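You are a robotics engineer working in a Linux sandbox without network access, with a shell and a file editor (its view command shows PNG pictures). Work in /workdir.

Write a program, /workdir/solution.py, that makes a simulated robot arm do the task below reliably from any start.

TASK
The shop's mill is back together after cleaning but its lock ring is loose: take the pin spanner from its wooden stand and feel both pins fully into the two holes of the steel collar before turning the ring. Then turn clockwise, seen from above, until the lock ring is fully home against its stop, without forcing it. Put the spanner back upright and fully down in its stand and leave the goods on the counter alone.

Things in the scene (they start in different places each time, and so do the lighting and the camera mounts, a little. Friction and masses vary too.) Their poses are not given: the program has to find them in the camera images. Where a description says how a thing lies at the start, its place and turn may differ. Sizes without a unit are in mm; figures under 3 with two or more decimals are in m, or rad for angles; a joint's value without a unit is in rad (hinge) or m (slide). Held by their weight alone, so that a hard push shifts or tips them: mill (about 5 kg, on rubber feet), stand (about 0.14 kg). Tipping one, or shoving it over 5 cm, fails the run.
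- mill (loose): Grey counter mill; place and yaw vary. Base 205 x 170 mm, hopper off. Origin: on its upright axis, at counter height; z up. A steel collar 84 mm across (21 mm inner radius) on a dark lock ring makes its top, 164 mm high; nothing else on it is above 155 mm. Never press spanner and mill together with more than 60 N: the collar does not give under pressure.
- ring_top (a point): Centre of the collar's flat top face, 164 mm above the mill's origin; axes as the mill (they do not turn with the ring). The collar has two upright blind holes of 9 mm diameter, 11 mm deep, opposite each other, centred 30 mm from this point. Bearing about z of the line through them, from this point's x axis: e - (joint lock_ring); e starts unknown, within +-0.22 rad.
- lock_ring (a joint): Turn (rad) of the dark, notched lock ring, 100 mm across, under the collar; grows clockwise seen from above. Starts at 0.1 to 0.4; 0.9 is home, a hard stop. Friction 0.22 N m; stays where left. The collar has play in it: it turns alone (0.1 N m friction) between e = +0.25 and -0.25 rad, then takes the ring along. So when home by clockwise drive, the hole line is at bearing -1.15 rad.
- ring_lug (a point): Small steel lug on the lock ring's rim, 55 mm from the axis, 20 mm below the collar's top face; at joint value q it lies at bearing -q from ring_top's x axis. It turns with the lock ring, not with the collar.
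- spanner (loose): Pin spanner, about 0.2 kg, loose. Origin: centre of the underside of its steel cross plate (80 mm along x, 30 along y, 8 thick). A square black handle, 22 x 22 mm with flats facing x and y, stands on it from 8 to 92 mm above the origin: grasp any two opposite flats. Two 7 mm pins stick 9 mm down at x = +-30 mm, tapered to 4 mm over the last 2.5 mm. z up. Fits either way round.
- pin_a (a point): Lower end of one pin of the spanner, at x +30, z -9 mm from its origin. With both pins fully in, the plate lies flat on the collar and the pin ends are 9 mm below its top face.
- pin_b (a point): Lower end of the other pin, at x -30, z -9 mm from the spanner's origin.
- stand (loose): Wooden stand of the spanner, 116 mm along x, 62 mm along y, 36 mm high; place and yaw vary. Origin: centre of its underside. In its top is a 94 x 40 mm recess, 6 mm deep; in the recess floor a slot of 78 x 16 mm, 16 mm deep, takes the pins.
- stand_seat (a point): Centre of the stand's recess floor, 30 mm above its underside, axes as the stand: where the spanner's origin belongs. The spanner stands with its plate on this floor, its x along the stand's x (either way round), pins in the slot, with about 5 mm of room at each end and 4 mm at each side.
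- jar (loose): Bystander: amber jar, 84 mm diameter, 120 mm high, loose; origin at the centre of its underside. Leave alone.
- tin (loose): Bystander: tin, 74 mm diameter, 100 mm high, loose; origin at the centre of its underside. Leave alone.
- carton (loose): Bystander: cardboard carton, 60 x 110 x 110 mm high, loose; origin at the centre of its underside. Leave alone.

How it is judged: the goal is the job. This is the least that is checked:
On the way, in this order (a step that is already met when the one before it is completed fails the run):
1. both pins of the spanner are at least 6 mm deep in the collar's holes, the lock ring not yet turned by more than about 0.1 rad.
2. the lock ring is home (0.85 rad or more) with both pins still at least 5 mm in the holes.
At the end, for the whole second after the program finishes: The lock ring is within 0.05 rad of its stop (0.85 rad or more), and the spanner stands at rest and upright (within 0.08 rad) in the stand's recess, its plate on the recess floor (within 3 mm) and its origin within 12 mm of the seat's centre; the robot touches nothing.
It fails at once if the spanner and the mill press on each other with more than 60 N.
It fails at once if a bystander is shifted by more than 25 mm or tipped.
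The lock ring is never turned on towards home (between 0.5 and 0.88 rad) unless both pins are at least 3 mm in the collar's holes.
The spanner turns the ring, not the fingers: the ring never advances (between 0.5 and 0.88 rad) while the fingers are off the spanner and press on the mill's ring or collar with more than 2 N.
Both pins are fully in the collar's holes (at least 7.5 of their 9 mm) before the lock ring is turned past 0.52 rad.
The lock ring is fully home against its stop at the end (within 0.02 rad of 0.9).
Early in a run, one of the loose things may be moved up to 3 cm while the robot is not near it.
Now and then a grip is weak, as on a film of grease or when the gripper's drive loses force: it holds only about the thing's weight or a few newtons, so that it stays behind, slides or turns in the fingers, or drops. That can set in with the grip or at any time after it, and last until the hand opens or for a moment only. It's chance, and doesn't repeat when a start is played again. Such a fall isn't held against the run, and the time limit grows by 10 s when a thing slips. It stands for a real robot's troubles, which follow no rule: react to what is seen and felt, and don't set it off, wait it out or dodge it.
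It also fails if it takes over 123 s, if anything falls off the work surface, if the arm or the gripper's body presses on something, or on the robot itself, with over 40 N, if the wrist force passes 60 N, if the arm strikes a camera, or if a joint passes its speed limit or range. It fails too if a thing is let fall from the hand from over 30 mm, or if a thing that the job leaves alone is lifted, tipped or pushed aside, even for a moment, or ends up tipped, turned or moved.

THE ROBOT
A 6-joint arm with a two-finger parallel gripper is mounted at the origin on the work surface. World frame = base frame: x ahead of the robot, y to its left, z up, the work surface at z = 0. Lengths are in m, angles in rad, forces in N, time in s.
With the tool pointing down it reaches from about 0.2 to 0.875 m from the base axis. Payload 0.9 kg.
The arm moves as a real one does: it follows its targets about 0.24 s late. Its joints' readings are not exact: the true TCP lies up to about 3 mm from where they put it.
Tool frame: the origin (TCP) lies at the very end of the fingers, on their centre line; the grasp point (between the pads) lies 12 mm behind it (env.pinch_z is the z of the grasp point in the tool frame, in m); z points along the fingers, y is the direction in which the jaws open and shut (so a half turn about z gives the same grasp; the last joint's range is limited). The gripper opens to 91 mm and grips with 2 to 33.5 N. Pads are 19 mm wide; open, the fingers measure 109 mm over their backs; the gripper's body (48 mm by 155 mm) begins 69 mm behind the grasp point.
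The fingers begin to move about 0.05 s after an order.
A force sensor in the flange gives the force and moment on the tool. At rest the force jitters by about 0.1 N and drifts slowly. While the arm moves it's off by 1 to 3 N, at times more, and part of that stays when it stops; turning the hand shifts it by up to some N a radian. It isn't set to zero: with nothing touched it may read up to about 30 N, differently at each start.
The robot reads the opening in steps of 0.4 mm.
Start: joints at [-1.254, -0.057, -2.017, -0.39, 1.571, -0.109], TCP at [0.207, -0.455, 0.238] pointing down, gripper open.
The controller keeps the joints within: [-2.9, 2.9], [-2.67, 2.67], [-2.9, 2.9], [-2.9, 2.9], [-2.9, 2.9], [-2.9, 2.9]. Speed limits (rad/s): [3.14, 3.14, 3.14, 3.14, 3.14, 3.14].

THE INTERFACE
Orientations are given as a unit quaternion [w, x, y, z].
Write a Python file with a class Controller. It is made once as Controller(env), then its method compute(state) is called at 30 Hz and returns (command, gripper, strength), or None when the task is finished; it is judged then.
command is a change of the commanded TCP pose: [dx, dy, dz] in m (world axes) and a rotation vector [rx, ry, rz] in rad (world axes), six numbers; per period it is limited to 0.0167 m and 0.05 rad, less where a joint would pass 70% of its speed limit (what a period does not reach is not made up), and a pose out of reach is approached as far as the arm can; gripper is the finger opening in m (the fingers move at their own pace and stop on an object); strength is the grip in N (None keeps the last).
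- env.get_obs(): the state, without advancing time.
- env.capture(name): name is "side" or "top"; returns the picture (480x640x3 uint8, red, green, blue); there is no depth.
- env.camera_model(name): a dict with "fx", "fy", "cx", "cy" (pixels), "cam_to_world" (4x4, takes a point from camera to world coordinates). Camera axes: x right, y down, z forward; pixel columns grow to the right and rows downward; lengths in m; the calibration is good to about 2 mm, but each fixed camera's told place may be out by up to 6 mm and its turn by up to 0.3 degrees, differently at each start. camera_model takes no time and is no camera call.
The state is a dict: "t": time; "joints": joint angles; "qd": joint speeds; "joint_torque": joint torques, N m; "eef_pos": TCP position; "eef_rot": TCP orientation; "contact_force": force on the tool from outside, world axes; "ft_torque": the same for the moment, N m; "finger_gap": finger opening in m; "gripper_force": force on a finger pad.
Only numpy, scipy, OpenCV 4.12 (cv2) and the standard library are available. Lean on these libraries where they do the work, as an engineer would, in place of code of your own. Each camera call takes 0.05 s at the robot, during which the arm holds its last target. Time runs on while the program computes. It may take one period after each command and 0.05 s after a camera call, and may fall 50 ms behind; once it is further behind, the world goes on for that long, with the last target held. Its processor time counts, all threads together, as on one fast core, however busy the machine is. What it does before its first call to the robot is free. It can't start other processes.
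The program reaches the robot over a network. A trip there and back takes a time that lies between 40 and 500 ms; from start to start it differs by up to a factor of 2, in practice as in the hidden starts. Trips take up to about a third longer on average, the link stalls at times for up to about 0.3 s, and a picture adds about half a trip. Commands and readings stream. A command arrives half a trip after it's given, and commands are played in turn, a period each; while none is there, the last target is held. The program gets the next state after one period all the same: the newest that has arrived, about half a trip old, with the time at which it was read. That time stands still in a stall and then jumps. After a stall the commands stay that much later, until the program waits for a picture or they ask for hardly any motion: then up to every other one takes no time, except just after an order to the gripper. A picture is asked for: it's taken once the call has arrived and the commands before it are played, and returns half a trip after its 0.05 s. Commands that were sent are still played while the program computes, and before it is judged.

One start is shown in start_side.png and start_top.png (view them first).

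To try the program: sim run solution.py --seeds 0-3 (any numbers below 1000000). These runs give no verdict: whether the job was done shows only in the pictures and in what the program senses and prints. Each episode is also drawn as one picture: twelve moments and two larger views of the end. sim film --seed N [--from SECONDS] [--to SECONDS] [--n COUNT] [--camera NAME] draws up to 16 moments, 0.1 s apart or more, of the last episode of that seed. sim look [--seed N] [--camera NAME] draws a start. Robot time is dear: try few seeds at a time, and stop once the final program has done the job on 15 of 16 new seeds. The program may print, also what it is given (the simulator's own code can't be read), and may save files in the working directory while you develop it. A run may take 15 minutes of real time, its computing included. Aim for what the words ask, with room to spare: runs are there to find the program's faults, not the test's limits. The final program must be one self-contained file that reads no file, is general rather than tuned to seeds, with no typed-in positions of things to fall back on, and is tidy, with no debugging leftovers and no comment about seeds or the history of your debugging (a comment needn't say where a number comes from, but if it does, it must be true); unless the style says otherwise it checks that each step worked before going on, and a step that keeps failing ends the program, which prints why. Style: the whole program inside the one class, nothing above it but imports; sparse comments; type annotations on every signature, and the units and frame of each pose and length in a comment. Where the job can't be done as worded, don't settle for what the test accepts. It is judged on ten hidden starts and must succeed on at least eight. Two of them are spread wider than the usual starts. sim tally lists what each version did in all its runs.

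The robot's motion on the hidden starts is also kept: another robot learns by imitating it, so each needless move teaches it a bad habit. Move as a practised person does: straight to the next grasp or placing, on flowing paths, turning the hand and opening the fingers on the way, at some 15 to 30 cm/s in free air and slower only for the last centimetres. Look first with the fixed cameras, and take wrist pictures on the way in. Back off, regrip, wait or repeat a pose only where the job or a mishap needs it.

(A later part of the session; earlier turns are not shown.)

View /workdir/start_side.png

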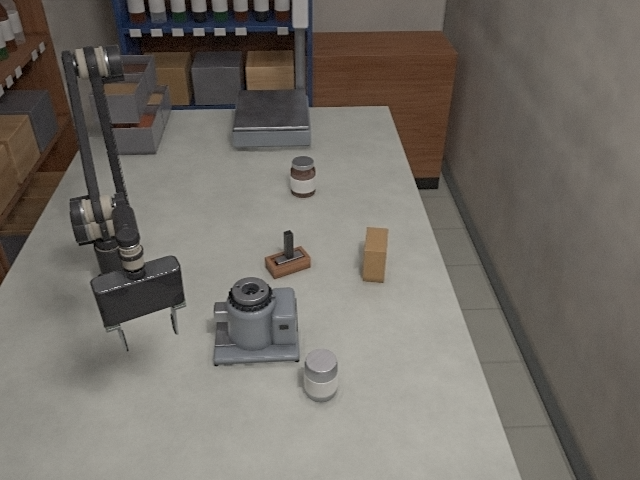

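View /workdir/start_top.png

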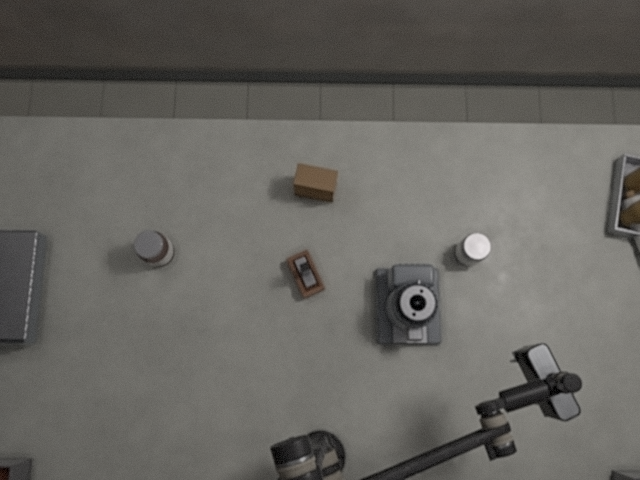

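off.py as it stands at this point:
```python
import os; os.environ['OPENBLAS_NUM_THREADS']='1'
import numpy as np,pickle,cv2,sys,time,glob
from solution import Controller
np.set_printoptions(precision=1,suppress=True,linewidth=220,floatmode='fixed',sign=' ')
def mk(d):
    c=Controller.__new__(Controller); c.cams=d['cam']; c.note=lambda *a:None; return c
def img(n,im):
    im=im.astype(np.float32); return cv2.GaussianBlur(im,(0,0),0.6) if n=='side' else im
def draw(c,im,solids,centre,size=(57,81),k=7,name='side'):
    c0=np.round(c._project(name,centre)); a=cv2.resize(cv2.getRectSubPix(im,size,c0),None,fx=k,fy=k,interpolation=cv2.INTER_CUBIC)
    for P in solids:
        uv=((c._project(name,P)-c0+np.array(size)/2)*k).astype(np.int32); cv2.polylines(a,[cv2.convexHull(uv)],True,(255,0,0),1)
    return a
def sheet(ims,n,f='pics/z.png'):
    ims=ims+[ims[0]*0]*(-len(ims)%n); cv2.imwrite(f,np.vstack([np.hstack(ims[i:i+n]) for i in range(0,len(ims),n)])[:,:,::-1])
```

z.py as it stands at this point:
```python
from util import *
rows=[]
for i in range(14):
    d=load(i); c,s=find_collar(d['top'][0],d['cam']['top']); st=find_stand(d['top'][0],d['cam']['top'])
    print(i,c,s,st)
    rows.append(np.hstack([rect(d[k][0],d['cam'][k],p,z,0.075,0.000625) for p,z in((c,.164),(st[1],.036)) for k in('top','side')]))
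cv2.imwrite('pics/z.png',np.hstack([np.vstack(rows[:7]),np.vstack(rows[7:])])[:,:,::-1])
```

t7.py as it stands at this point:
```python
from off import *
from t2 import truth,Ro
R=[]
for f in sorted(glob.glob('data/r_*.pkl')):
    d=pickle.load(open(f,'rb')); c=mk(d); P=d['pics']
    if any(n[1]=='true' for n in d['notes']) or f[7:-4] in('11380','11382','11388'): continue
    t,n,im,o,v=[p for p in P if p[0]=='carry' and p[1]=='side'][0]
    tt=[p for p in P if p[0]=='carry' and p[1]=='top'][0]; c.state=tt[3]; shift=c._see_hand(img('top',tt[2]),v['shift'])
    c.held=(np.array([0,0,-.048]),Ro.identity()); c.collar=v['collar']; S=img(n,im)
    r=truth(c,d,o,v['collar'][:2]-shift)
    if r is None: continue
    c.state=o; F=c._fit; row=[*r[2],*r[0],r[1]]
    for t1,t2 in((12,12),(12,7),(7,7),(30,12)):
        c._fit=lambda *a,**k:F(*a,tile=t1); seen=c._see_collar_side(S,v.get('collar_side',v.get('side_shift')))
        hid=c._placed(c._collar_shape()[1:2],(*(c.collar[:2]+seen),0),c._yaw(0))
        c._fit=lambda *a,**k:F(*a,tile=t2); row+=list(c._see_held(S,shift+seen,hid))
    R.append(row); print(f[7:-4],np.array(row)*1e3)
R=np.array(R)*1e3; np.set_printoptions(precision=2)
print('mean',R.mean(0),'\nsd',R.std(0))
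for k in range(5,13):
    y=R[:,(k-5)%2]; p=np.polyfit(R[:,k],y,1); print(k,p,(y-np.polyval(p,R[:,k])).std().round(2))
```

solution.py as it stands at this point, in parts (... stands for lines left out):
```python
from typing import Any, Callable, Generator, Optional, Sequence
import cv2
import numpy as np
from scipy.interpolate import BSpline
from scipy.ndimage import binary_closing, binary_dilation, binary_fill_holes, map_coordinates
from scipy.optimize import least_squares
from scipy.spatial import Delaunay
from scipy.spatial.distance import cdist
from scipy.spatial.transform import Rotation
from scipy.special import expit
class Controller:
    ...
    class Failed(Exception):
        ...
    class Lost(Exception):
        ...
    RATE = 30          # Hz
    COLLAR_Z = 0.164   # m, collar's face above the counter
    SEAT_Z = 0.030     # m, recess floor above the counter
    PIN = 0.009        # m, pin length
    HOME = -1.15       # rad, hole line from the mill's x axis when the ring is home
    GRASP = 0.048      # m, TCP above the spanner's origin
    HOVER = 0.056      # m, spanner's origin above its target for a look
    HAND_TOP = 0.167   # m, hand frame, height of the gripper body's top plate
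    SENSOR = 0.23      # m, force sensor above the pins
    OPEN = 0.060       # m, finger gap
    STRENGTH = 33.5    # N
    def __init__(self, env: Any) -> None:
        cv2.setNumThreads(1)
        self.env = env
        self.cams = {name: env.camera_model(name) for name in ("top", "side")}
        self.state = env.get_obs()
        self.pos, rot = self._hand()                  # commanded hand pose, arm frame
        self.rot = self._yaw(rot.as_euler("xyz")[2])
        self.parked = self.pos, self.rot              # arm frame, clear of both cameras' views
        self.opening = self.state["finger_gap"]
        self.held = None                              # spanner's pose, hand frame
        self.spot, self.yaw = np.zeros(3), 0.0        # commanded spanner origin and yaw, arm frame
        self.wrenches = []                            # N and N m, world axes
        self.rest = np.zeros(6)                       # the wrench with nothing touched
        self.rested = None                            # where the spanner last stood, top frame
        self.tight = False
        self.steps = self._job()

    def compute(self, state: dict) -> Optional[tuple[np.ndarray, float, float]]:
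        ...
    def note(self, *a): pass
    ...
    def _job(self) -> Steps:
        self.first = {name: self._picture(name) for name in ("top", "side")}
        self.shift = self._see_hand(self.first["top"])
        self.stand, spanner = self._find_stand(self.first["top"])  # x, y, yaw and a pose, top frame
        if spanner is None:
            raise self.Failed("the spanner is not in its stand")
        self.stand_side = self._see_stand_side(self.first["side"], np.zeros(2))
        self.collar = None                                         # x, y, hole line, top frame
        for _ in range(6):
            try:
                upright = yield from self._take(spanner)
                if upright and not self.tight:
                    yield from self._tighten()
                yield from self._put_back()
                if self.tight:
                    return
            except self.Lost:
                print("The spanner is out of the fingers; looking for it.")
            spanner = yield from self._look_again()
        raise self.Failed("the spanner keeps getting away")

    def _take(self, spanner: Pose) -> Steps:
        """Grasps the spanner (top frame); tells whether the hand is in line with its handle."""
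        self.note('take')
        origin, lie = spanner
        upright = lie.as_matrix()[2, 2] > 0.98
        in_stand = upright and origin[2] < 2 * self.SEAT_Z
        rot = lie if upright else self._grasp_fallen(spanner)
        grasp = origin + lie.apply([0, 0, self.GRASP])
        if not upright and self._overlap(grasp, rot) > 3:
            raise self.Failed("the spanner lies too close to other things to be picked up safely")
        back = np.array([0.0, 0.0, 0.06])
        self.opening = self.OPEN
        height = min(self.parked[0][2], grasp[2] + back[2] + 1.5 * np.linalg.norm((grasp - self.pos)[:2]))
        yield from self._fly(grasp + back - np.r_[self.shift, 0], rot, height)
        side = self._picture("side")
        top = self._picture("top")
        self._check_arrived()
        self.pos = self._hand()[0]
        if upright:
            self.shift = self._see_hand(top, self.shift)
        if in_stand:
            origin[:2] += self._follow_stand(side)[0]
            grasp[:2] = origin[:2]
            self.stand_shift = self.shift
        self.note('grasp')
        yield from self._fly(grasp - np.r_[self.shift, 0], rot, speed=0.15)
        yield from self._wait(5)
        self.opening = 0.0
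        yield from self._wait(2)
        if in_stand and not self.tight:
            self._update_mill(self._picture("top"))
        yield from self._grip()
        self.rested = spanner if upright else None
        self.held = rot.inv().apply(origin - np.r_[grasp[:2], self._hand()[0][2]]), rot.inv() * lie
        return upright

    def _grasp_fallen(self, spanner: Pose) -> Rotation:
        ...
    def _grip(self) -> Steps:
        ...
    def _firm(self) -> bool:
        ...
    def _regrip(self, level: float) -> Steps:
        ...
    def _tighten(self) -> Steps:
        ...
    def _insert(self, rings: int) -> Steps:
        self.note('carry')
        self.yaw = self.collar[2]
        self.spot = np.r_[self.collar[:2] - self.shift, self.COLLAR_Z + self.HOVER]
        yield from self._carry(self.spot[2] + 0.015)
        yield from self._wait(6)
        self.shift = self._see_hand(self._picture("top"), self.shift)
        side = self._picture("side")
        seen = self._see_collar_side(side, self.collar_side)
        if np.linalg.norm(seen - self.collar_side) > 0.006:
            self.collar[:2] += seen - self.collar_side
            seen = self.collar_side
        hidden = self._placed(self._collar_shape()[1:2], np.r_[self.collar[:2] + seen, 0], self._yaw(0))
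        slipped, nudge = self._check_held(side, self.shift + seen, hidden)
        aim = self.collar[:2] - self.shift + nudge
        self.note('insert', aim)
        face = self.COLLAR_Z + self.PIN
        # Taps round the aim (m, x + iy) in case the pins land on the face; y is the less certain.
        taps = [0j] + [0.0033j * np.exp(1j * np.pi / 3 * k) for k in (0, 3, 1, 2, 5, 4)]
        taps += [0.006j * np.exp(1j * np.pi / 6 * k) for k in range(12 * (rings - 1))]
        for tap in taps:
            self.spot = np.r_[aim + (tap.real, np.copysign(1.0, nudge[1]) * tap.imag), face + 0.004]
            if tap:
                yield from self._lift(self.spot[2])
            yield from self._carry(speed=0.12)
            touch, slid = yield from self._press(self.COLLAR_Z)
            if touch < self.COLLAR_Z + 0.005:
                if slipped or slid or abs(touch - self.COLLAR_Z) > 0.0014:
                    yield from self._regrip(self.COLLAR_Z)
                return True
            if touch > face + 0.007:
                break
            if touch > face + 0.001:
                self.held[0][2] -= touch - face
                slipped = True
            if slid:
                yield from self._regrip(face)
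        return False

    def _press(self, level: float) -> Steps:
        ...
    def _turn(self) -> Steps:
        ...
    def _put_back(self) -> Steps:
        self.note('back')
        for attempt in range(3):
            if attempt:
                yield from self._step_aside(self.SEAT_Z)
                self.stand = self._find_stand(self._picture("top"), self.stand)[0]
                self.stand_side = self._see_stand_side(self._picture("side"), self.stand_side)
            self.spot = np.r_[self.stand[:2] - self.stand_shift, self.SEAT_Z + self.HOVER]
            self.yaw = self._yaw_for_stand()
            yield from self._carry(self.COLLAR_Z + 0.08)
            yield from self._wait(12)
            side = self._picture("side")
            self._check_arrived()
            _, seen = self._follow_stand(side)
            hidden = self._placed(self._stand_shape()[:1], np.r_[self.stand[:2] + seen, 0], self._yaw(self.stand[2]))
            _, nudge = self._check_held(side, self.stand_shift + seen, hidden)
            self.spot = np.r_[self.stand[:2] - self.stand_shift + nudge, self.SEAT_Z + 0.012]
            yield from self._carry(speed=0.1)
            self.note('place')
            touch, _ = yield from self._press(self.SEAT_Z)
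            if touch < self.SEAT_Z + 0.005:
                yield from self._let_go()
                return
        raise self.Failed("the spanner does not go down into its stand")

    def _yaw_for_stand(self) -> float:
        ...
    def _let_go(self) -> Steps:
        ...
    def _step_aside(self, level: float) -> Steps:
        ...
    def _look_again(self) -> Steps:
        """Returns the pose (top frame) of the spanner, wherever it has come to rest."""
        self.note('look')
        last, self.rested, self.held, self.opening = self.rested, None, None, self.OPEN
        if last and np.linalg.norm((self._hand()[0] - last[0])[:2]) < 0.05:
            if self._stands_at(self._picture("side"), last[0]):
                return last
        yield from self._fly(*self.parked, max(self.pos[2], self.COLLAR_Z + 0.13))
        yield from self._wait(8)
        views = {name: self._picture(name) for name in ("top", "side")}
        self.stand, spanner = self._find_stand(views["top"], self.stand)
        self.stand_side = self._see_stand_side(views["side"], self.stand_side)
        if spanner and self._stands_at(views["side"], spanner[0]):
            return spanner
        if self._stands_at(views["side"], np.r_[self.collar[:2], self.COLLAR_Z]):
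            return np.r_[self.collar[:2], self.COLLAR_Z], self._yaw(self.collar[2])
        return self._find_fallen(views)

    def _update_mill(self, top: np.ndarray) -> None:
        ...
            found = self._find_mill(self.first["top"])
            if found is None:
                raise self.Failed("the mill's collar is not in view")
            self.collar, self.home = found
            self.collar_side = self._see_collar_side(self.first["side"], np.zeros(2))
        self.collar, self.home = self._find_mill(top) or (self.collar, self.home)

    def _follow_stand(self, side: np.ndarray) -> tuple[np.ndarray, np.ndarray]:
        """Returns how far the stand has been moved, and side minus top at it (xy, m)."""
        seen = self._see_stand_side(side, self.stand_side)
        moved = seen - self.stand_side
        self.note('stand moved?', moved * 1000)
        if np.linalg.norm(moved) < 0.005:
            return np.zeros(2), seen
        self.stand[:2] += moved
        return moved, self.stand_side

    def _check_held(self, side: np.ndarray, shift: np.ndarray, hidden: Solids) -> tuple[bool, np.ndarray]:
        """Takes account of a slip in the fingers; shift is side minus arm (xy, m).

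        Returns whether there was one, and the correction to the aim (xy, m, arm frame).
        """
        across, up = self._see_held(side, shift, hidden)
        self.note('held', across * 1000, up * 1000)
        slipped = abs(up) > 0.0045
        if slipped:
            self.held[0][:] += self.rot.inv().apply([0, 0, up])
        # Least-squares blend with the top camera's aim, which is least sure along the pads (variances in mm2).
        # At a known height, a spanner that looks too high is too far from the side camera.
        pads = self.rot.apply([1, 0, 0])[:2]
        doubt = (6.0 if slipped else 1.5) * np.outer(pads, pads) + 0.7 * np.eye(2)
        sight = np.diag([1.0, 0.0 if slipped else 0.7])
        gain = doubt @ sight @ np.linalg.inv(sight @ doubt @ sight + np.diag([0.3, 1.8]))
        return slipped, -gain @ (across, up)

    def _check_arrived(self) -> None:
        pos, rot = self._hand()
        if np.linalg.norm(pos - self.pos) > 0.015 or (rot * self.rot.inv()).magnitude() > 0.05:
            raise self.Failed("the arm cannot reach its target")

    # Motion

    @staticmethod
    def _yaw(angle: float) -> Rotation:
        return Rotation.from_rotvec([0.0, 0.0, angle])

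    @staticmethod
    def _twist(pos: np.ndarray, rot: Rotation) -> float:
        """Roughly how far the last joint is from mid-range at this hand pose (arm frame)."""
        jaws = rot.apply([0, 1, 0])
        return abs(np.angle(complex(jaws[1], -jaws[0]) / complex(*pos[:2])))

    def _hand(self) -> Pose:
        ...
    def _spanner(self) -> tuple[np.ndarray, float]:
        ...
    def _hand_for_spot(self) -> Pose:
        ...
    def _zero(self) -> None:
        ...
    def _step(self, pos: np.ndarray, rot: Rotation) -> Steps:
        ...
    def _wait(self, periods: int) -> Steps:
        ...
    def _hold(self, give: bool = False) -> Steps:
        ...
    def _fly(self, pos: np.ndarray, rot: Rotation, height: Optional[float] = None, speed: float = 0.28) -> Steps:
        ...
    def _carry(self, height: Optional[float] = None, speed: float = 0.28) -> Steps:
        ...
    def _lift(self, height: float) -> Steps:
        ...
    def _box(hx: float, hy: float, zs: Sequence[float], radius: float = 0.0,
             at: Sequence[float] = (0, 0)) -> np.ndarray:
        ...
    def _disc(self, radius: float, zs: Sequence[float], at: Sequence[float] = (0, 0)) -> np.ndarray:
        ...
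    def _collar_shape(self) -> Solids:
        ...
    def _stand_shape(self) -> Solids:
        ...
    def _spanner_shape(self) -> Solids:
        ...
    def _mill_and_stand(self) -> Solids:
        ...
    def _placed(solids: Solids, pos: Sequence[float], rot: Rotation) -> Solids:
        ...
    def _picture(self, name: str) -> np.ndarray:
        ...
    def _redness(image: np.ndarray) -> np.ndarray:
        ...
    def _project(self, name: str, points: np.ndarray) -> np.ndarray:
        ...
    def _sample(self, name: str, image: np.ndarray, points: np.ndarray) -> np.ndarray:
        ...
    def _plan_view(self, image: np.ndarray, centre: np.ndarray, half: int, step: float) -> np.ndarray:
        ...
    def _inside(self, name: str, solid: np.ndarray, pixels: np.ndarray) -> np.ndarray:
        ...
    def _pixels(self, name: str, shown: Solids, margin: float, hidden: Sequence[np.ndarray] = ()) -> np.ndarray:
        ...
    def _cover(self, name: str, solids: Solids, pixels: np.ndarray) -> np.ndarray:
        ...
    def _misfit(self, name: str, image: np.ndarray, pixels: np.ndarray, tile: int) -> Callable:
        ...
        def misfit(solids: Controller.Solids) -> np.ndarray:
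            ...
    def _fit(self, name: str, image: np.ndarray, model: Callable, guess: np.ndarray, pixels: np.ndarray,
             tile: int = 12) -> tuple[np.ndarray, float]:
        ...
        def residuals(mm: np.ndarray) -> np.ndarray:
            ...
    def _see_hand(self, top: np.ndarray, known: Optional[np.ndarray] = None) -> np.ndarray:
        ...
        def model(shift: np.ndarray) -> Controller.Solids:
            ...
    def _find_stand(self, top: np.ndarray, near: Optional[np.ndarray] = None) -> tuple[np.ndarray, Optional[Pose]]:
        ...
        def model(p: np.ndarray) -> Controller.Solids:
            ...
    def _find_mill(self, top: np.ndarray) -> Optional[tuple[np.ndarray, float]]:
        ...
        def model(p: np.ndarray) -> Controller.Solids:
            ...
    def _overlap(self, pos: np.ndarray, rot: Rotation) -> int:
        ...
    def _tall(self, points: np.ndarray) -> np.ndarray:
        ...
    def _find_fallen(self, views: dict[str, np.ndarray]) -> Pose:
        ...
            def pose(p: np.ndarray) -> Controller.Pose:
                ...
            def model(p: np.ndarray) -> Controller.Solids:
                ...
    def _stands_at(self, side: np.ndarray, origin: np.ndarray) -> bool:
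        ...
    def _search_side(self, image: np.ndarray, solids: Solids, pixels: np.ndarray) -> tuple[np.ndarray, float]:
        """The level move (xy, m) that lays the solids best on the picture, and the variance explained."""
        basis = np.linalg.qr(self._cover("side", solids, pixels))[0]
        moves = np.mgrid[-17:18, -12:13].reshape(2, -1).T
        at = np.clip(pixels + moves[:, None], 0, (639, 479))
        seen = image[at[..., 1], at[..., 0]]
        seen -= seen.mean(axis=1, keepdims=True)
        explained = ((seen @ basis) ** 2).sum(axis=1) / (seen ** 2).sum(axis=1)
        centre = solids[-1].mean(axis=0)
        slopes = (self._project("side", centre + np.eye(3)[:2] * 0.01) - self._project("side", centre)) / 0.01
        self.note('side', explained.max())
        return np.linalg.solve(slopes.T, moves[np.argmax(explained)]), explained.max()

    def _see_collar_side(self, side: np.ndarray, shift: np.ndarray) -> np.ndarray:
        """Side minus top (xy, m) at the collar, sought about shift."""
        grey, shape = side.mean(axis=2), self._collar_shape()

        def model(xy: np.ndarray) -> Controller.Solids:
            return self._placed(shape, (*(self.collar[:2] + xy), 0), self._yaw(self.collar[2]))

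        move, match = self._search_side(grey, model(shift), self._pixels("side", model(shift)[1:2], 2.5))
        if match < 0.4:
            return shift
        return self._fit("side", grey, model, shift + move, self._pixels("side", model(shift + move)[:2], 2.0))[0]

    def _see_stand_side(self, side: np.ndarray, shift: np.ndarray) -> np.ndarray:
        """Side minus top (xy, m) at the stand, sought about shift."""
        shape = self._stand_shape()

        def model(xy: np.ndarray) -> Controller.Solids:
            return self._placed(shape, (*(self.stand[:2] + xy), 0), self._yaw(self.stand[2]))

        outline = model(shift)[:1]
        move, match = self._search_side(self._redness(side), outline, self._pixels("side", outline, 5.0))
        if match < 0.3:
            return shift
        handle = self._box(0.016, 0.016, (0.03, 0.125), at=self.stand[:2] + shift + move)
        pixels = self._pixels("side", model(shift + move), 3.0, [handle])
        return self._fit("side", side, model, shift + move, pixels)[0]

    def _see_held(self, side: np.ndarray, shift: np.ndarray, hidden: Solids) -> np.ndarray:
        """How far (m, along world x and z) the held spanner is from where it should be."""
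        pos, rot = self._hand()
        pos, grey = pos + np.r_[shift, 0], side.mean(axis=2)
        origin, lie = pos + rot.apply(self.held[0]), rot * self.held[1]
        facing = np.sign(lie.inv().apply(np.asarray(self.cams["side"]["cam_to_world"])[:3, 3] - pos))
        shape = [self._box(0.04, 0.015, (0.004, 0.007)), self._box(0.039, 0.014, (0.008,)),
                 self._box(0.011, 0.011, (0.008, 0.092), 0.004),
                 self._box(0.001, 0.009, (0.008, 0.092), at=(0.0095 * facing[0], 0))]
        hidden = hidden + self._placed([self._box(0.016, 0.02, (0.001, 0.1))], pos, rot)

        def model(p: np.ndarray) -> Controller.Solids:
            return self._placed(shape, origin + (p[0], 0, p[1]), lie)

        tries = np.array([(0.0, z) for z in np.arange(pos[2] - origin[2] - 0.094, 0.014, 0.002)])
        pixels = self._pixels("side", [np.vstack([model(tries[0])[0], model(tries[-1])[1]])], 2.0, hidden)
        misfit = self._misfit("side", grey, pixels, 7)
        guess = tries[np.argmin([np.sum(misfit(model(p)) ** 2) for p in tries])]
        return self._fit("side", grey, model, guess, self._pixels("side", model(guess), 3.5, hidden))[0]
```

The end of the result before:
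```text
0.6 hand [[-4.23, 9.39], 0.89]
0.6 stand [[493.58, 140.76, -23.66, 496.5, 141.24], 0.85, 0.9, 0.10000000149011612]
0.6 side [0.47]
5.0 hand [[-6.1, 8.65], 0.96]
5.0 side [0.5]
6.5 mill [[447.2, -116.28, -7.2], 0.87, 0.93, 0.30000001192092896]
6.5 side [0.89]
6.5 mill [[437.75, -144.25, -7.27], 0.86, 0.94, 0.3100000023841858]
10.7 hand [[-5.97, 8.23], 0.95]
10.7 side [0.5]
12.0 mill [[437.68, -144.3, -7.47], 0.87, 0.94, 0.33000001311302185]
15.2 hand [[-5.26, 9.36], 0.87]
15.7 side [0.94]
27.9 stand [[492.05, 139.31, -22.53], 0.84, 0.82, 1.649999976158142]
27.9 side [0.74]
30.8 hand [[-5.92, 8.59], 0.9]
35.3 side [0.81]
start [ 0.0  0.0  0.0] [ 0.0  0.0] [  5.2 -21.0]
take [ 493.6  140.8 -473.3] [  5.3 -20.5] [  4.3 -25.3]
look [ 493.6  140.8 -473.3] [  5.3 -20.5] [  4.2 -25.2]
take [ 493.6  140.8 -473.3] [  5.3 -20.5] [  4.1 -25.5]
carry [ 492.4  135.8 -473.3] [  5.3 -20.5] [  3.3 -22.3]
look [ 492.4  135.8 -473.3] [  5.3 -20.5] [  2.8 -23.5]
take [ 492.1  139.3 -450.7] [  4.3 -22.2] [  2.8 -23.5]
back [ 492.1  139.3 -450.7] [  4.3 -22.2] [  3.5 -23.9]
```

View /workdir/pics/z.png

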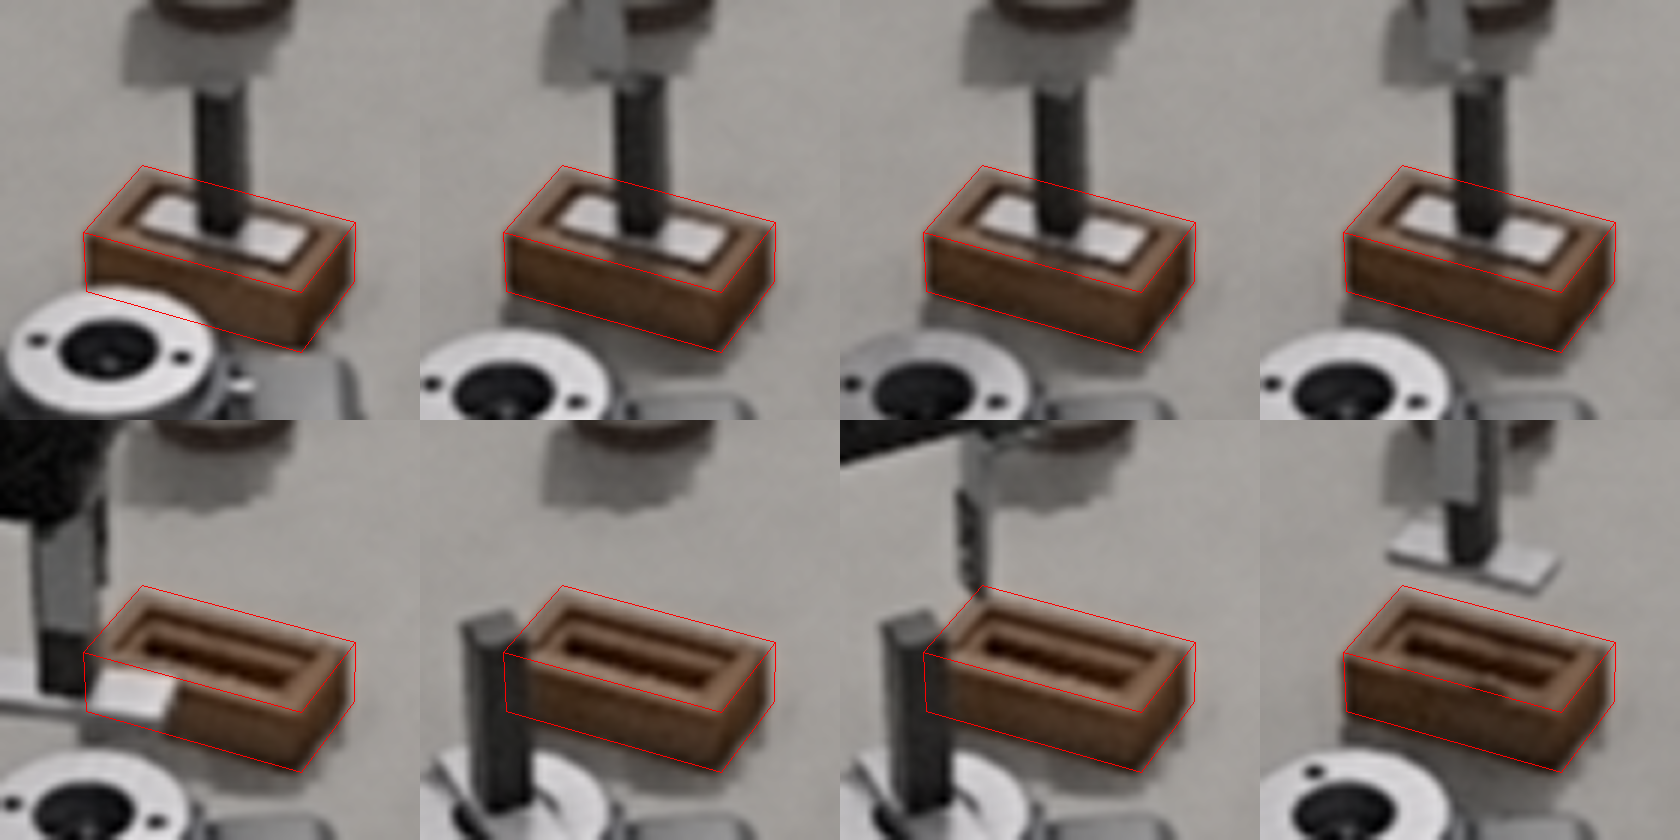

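```bash
cd /workdir && time sim look --seed 30 --camera side; sim look --help 2>&1 | head
```

```text
picture: /workdir/pics/look_2.png
usage: sim look [-h] [--seed SEED] [--camera CAMERA]

options:
  -h, --help       show this help message and exit
  --seed SEED
  --camera CAMERA

real	0m3.815s
user	0m0.032s
sys	0m0.012s
```

```bash
cd /workdir && mkdir -p looks && for s in $(seq 30 77); do f=$(sim look --seed $s --camera side | sed 's/picture: //'); cp $f looks/s_$s.png; done; python3 - <<'E'
import cv2,numpy as np
ims=[]
for s in range(30,78):
    im=cv2.imread(f'looks/s_{s}.png'); a=im[150:400,190:410].copy(); cv2.putText(a,str(s),(2,14),0,.5,(0,255,255),1); ims.append(a)
print(im.shape)
cv2.imwrite('pics/z.png',np.vstack([np.hstack(ims[i:i+8]) for i in range(0,48,8)]))
E
```

View /workdir/pics/z.png

```text
(480, 640, 3)
```

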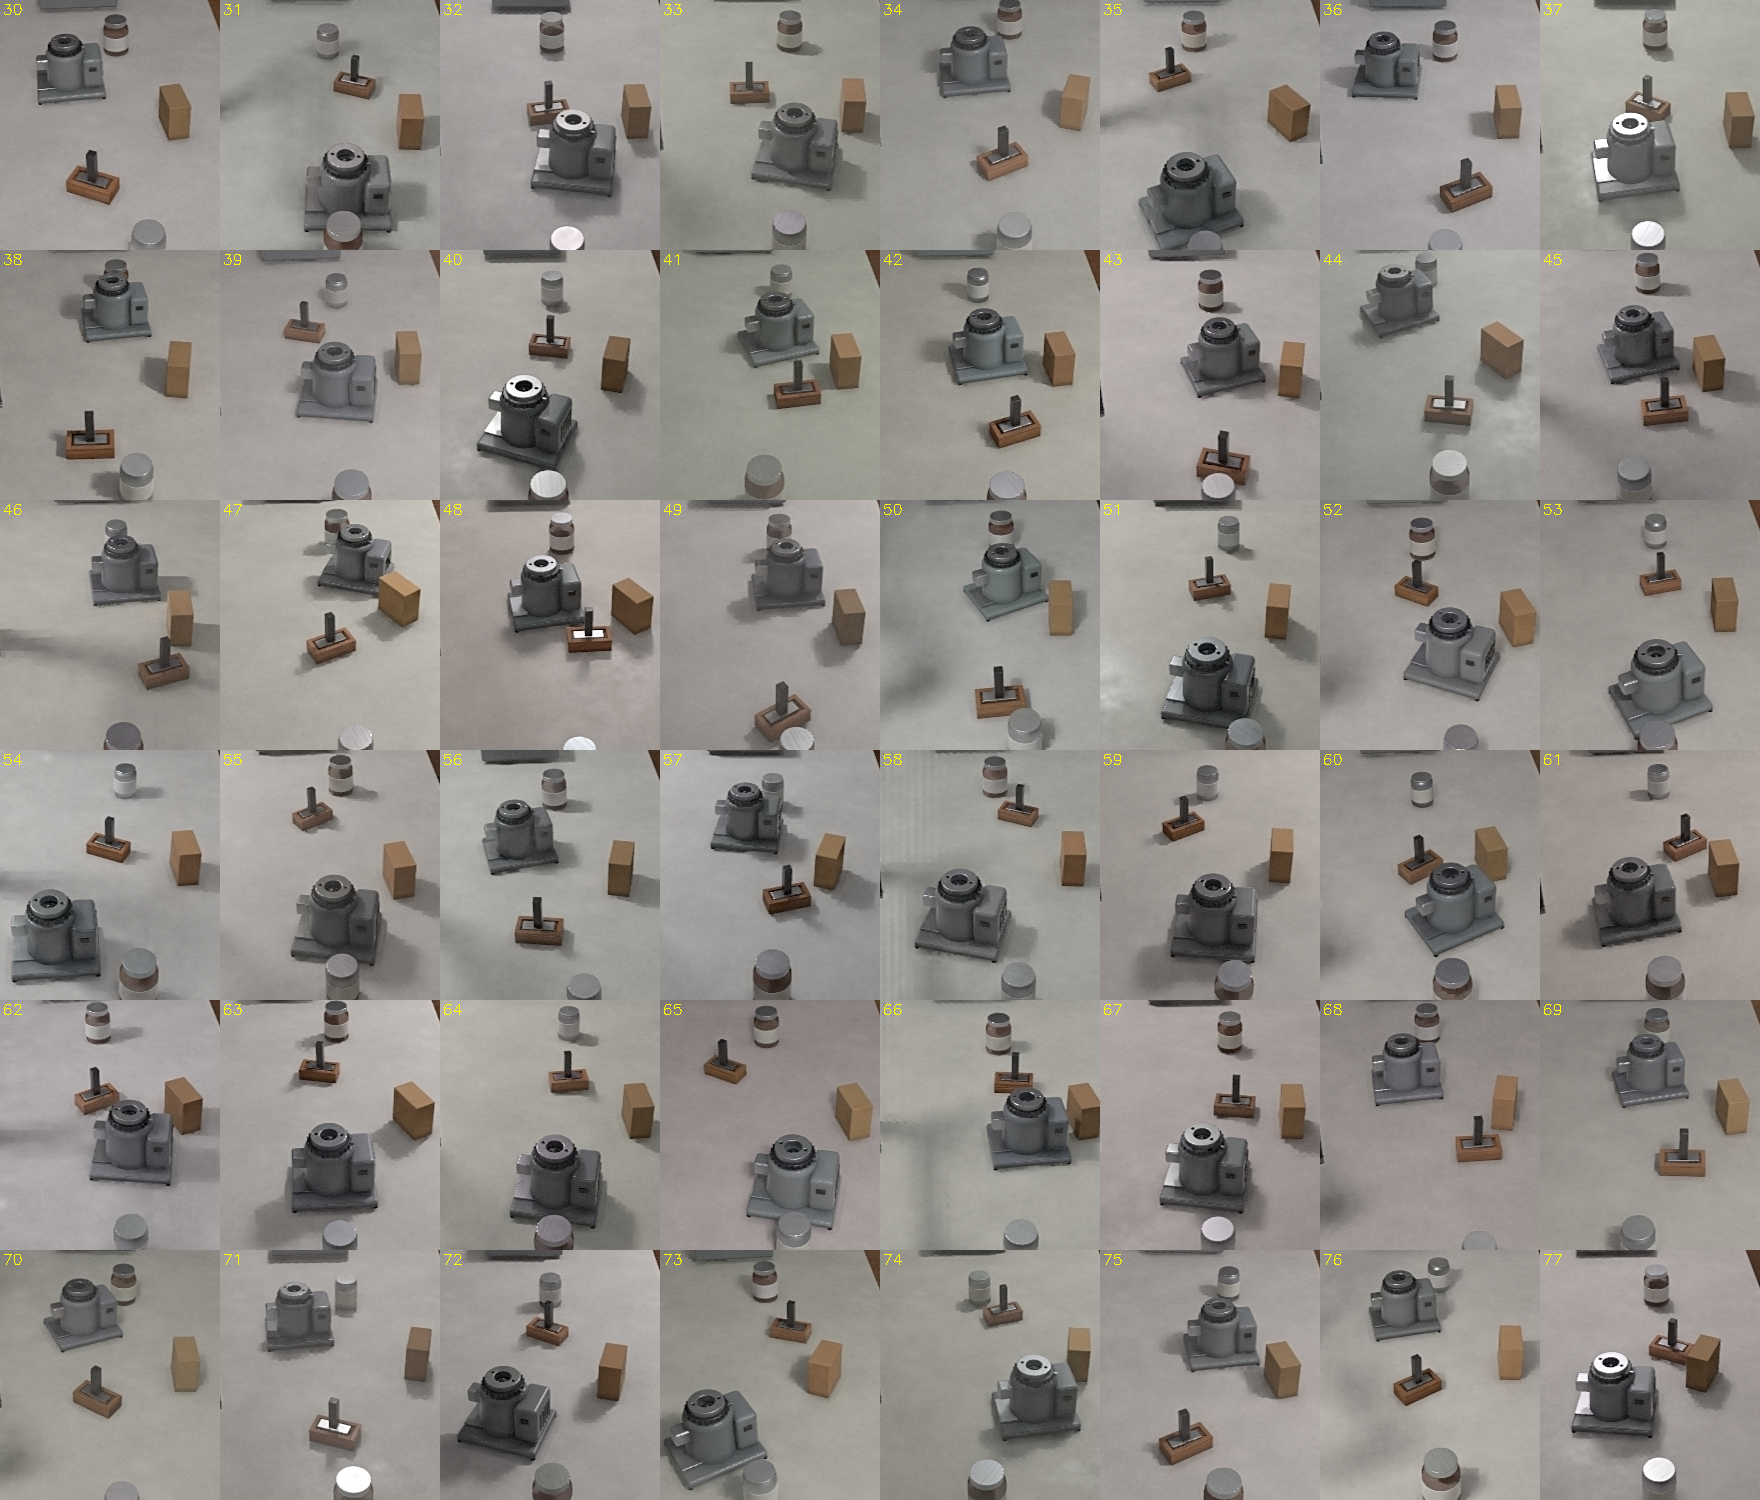

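```bash
cd /workdir && cp solution.py old2.py && python3 - <<'E'
s=open('solution.py').read()
def rep(a,b):
    global s
    assert s.count(a)==1,(a,s.count(a)); s=s.replace(a,b)
rep('''        if last and np.linalg.norm((self._hand()[0] - last[0])[:2]) < 0.05:
            if self._stands_at(self._picture("side"), last[0]):
                return last
''','''        if last and self._stands_at(self._picture("side"), last[0]):
            return last
''')
a=s.index('    def _follow_stand('); b=s.index('    def _check_held(')
s=s[:a]+'''    def _survey_stand(self, views: dict[str, np.ndarray], near: Optional[np.ndarray]) -> Optional[Pose]:
        """Locates the stand; returns the spanner's pose (top frame) if it is in it."""
        self.stand, spanner = self._find_stand(views["top"], near)
        self.stand_side, self.stand_view = self._see_stand_side(views["side"]), views["side"]
        return spanner

    def _follow_stand(self, side: np.ndarray) -> np.ndarray:
        """Takes account of a move of the stand, and returns it (xy, m)."""
        moved = self._see_stand_move(side)
        self.note('stand moved?', moved * 1000)
        if np.linalg.norm(moved) < 0.003:
            return np.zeros(2)
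        self.stand[:2] += moved
        self.stand_view = side
        return moved

'''+s[b:]
rep('''        self.stand, spanner = self._find_stand(self.first["top"])  # x, y, yaw and a pose, top frame
''','''        spanner = self._survey_stand(self.first, None)
''')
rep('''        self.stand_side = self._see_stand_side(self.first["side"], np.zeros(2))
        self.collar = None                                         # x, y, hole line, top frame
''','')
rep('''        self.tight = False
''','''        self.first = {}                               # both cameras' first pictures
        self.shift = np.zeros(2)                      # top minus arm at the hand (xy, m)
        self.stand = None                             # x, y (m) and yaw, top frame
        self.stand_view = None                        # a side picture with the stand there
        self.stand_shift = np.zeros(2)                # top minus arm at the stand (xy, m)
        self.stand_side = np.zeros(2)                 # side minus top at the stand (xy, m)
        self.collar = None                            # x, y (m) and hole line, top frame
        self.collar_side = np.zeros(2)                # side minus top at the collar (xy, m)
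        self.home = 0.0                               # hole line with the ring home, top frame
        self.tight = False
''')
rep("self._follow_stand(side)[0]","self._follow_stand(side)")
rep('''                self.stand = self._find_stand(self._picture("top"), self.stand)[0]
                self.stand_side = self._see_stand_side(self._picture("side"), self.stand_side)
''','''                self._survey_stand(self._pictures(), self.stand)
''')
rep('''            _, seen = self._follow_stand(side)
''','''            self._follow_stand(side)
            seen = self._see_stand_side(side)
            self.note('stand moved?', (seen - self.stand_side) * 1000)
''')
rep('''        views = {name: self._picture(name) for name in ("top", "side")}
        self.stand, spanner = self._find_stand(views["top"], self.stand)
        self.stand_side = self._see_stand_side(views["side"], self.stand_side)
''','''        views = self._pictures()
        spanner = self._survey_stand(views, self.stand)
''')
rep('''self.first = {name: self._picture(name) for name in ("top", "side")}''','self.first = self._pictures()')
rep('''    @staticmethod
    def _redness(''','''    def _pictures(self) -> dict[str, np.ndarray]:
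        return {name: self._picture(name) for name in self.cams}

    @staticmethod
    def _redness(''')
rep('''        centre = solids[-1].mean(axis=0)
        slopes = (self._project("side", centre + np.eye(3)[:2] * 0.01) - self._project("side", centre)) / 0.01
        self.note('side', explained.max())
        return np.linalg.solve(slopes.T, moves[np.argmax(explained)]), explained.max()
''','''        self.note('side', explained.max())
        return self._level_move(solids[-1].mean(axis=0), moves[np.argmax(explained)]), explained.max()

    def _level_move(self, point: np.ndarray, move: np.ndarray) -> np.ndarray:
        """The level move (xy, m) of this point (side frame) that shows as this move in pixels."""
        slopes = (self._project("side", point + np.eye(3)[:2] * 0.01) - self._project("side", point)) / 0.01
        return np.linalg.solve(slopes.T, move)
''')
a=s.index('    def _see_stand_side('); b=s.index('    def _see_held(')
s=s[:a]+'''    def _see_stand_side(self, side: np.ndarray) -> np.ndarray:
        """Side minus top (xy, m) at the stand."""
        shape, shift = self._stand_shape(), self.stand_side

        def model(xy: np.ndarray) -> Controller.Solids:
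            return self._placed(shape, (*(self.stand[:2] + xy), 0), self._yaw(self.stand[2]))

        outline = model(shift)[:1]
        move, match = self._search_side(self._redness(side), outline, self._pixels("side", outline, 5.0))
        if match < 0.3:
            return shift
        hidden = [self._box(0.016, 0.016, (0.03, 0.125), at=self.stand[:2] + shift + move)]
        if self.collar is not None and self.collar[1] < self.stand[1]:
            hidden.append(self._disc(0.05, (0.1, self.COLLAR_Z), self.collar[:2] + self.collar_side))
        return self._fit("side", side, model, shift + move, self._pixels("side", model(shift + move), 3.0, hidden))[0]

    def _see_stand_move(self, side: np.ndarray) -> np.ndarray:
        """How far (xy, m) the stand has moved since self.stand_view; the cap lets part of it be hidden."""
        place = np.r_[self.stand[:2] + self.stand_side, 0.0]
        pixels = self._pixels("side", self._placed(self._stand_shape()[1:2], place, self._yaw(self.stand[2])), 3.0)
        before, best = self.stand_view[pixels[:, 1], pixels[:, 0]], np.zeros(2)
        for grid in (np.mgrid[-17:18, -12:13], np.mgrid[-4:5, -4:5] / 5):
            moves = best + grid.reshape(2, -1).T
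            now = cv2.remap(side, np.float32(pixels + moves[:, None]), None, cv2.INTER_LINEAR)
            best = moves[np.argmin(np.minimum(np.abs(now - before).sum(axis=2), 60.0).mean(axis=1))]
        return self._level_move(place + (0, 0, 0.036), best)

'''+s[b:]
open('solution.py','w').write(s)
E
cat > t11.py <<'E'
from off import *
for f in sorted(glob.glob('data/r_*.pkl'),key=os.path.getmtime)[::-1][:36]:
    d=pickle.load(open(f,'rb')); c=mk(d); P=d['pics']
    if len(P[-1])<5 or 'collar_side' not in P[-1][4]: continue
    c.collar=None; c.stand_side=np.zeros(2)
    c._survey_stand({'top':img('top',P[0][2]),'side':img('side',P[1][2])},None)
    v=P[-1][4]; c.collar=v['collar']; c.collar_side=v['collar_side']
    out=[]
    S=[p for p in P if p[1]=='side' and p[0] in('take','back')]
    for p in (S[0],S[-1]):
        im=img('side',p[2]); t0=time.time(); out.append(c._see_stand_move(im)*1e3); t=time.time()-t0
    sh=cv2.warpAffine(img('side',S[0][2]),np.float32([[1,0,6.3],[0,1,-3.5]]),(640,480))
    out.append((c._see_stand_move(sh)-c._level_move(np.r_[c.stand[:2]+c.stand_side,.036],np.r_[6.3,-3.5]))*1e3)
    print(f[7:-4].ljust(6),*out,'  ',c.stand_side*1e3,(c._see_stand_side(im)-c.stand_side)*1e3,round(t,3))
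E
python3 t11.py
```

```text
9453   [ 0.0 -0.0] [-1.8 -0.9] [-0.3  0.5]    [  5.3 -20.5] [-1.8 -3.1] 0.047
9454   [ 0.0 -0.0] [ 0.0  0.8] [-0.3 -0.4]    [ 8.8  5.6] [-0.1  0.4] 0.054
3935   [ 0.0 -0.0] [-1.3 -1.1] [-0.3 -0.5]    [-12.3  -1.4] [-0.8  0.3] 0.028
3936   [ 0.6  0.0] [ 0.0  1.1] [ 0.3 -0.5]    [-15.9   3.3] [-0.4  2.7] 0.029
3934   [-0.0 -1.4] [ 0.5 -1.4] [ 0.2 -1.7]    [ 3.0 -2.1] [ 0.0  0.3] 0.054
788    [ 0.0 -0.0] [ 0.0 -0.0] [-0.3  0.5]    [-2.8  6.7] [ 0.0  0.6] 0.035
31889  [ 0.0 -0.0] [ 0.0 -0.0] [ 0.2 -0.4]    [  5.6 -10.4] [-0.0 -0.0] 0.049
31892  [ 0.6 -0.0] [ 1.2  0.9] [ 0.3 -0.5]    [ 1.8 -6.6] [ 0.5  0.9] 0.027
31894  [ 0.0 -0.7] [-3.0 -0.7] [-0.2 -1.1]    [ 5.0  6.3] [-2.6  1.1] 0.048
31895  [ 0.0 -0.0] [-0.6 -0.7] [-0.3 -0.4]    [ -9.5 -13.9] [ 0.2  0.8] 0.041
27575  [-0.0  1.1] [ 0.6  2.3] [-0.3  1.7]    [-1.1 -6.6] [ 0.3  0.6] 0.024
27572  [-0.5  1.1] [-1.1  1.2] [-0.2  1.6]    [-1.8 11.3] [-1.3 -0.0] 0.032
26473  [ 0.0 -0.7] [-1.5 -0.7] [-0.2 -1.1]    [ 5.0  6.3] [-1.1  0.8] 0.038
26477  [ 0.0 -0.0] [-0.6 -0.7] [ 0.2 -0.4]    [  5.6 -10.4] [-1.3  2.3] 0.046
26474  [ 0.0 -0.0] [-1.3 -1.1] [-0.3 -0.5]    [-12.3  -1.4] [-0.7 -0.0] 0.032
26475  [ 0.0 -0.0] [ 0.0  1.1] [ 0.3  0.5]    [ 2.2  0.9] [-0.1 -0.1] 0.033
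22019  [ 0.0 -0.0] [ 0.0  1.1] [ 0.3  0.5]    [ 2.2  0.9] [-0.1 -0.3] 0.032
22016  [-0.5  0.0] [ 0.5 -0.0] [-0.2  0.3]    [-0.3 -5.6] [ 0.2  0.2] 0.041
20919  [ 0.0 -0.0] [-0.7 -1.1] [-0.3 -0.5]    [-12.3  -1.4] [-0.5  0.2] 0.024
20917  [ 0.0 -0.7] [-1.5 -0.7] [-0.2 -1.1]    [ 5.0  6.3] [-0.9  0.8] 0.047
20922  [ 0.0 -0.0] [-1.3 -1.0] [-0.3 -0.5]    [-12.9  -1.4] [-0.7 -0.9] 0.036
20923  [ 0.0 -0.0] [ 0.1  1.1] [-0.3  0.6]    [ -1.4 -16.4] [ 0.0  0.3] 0.022
```

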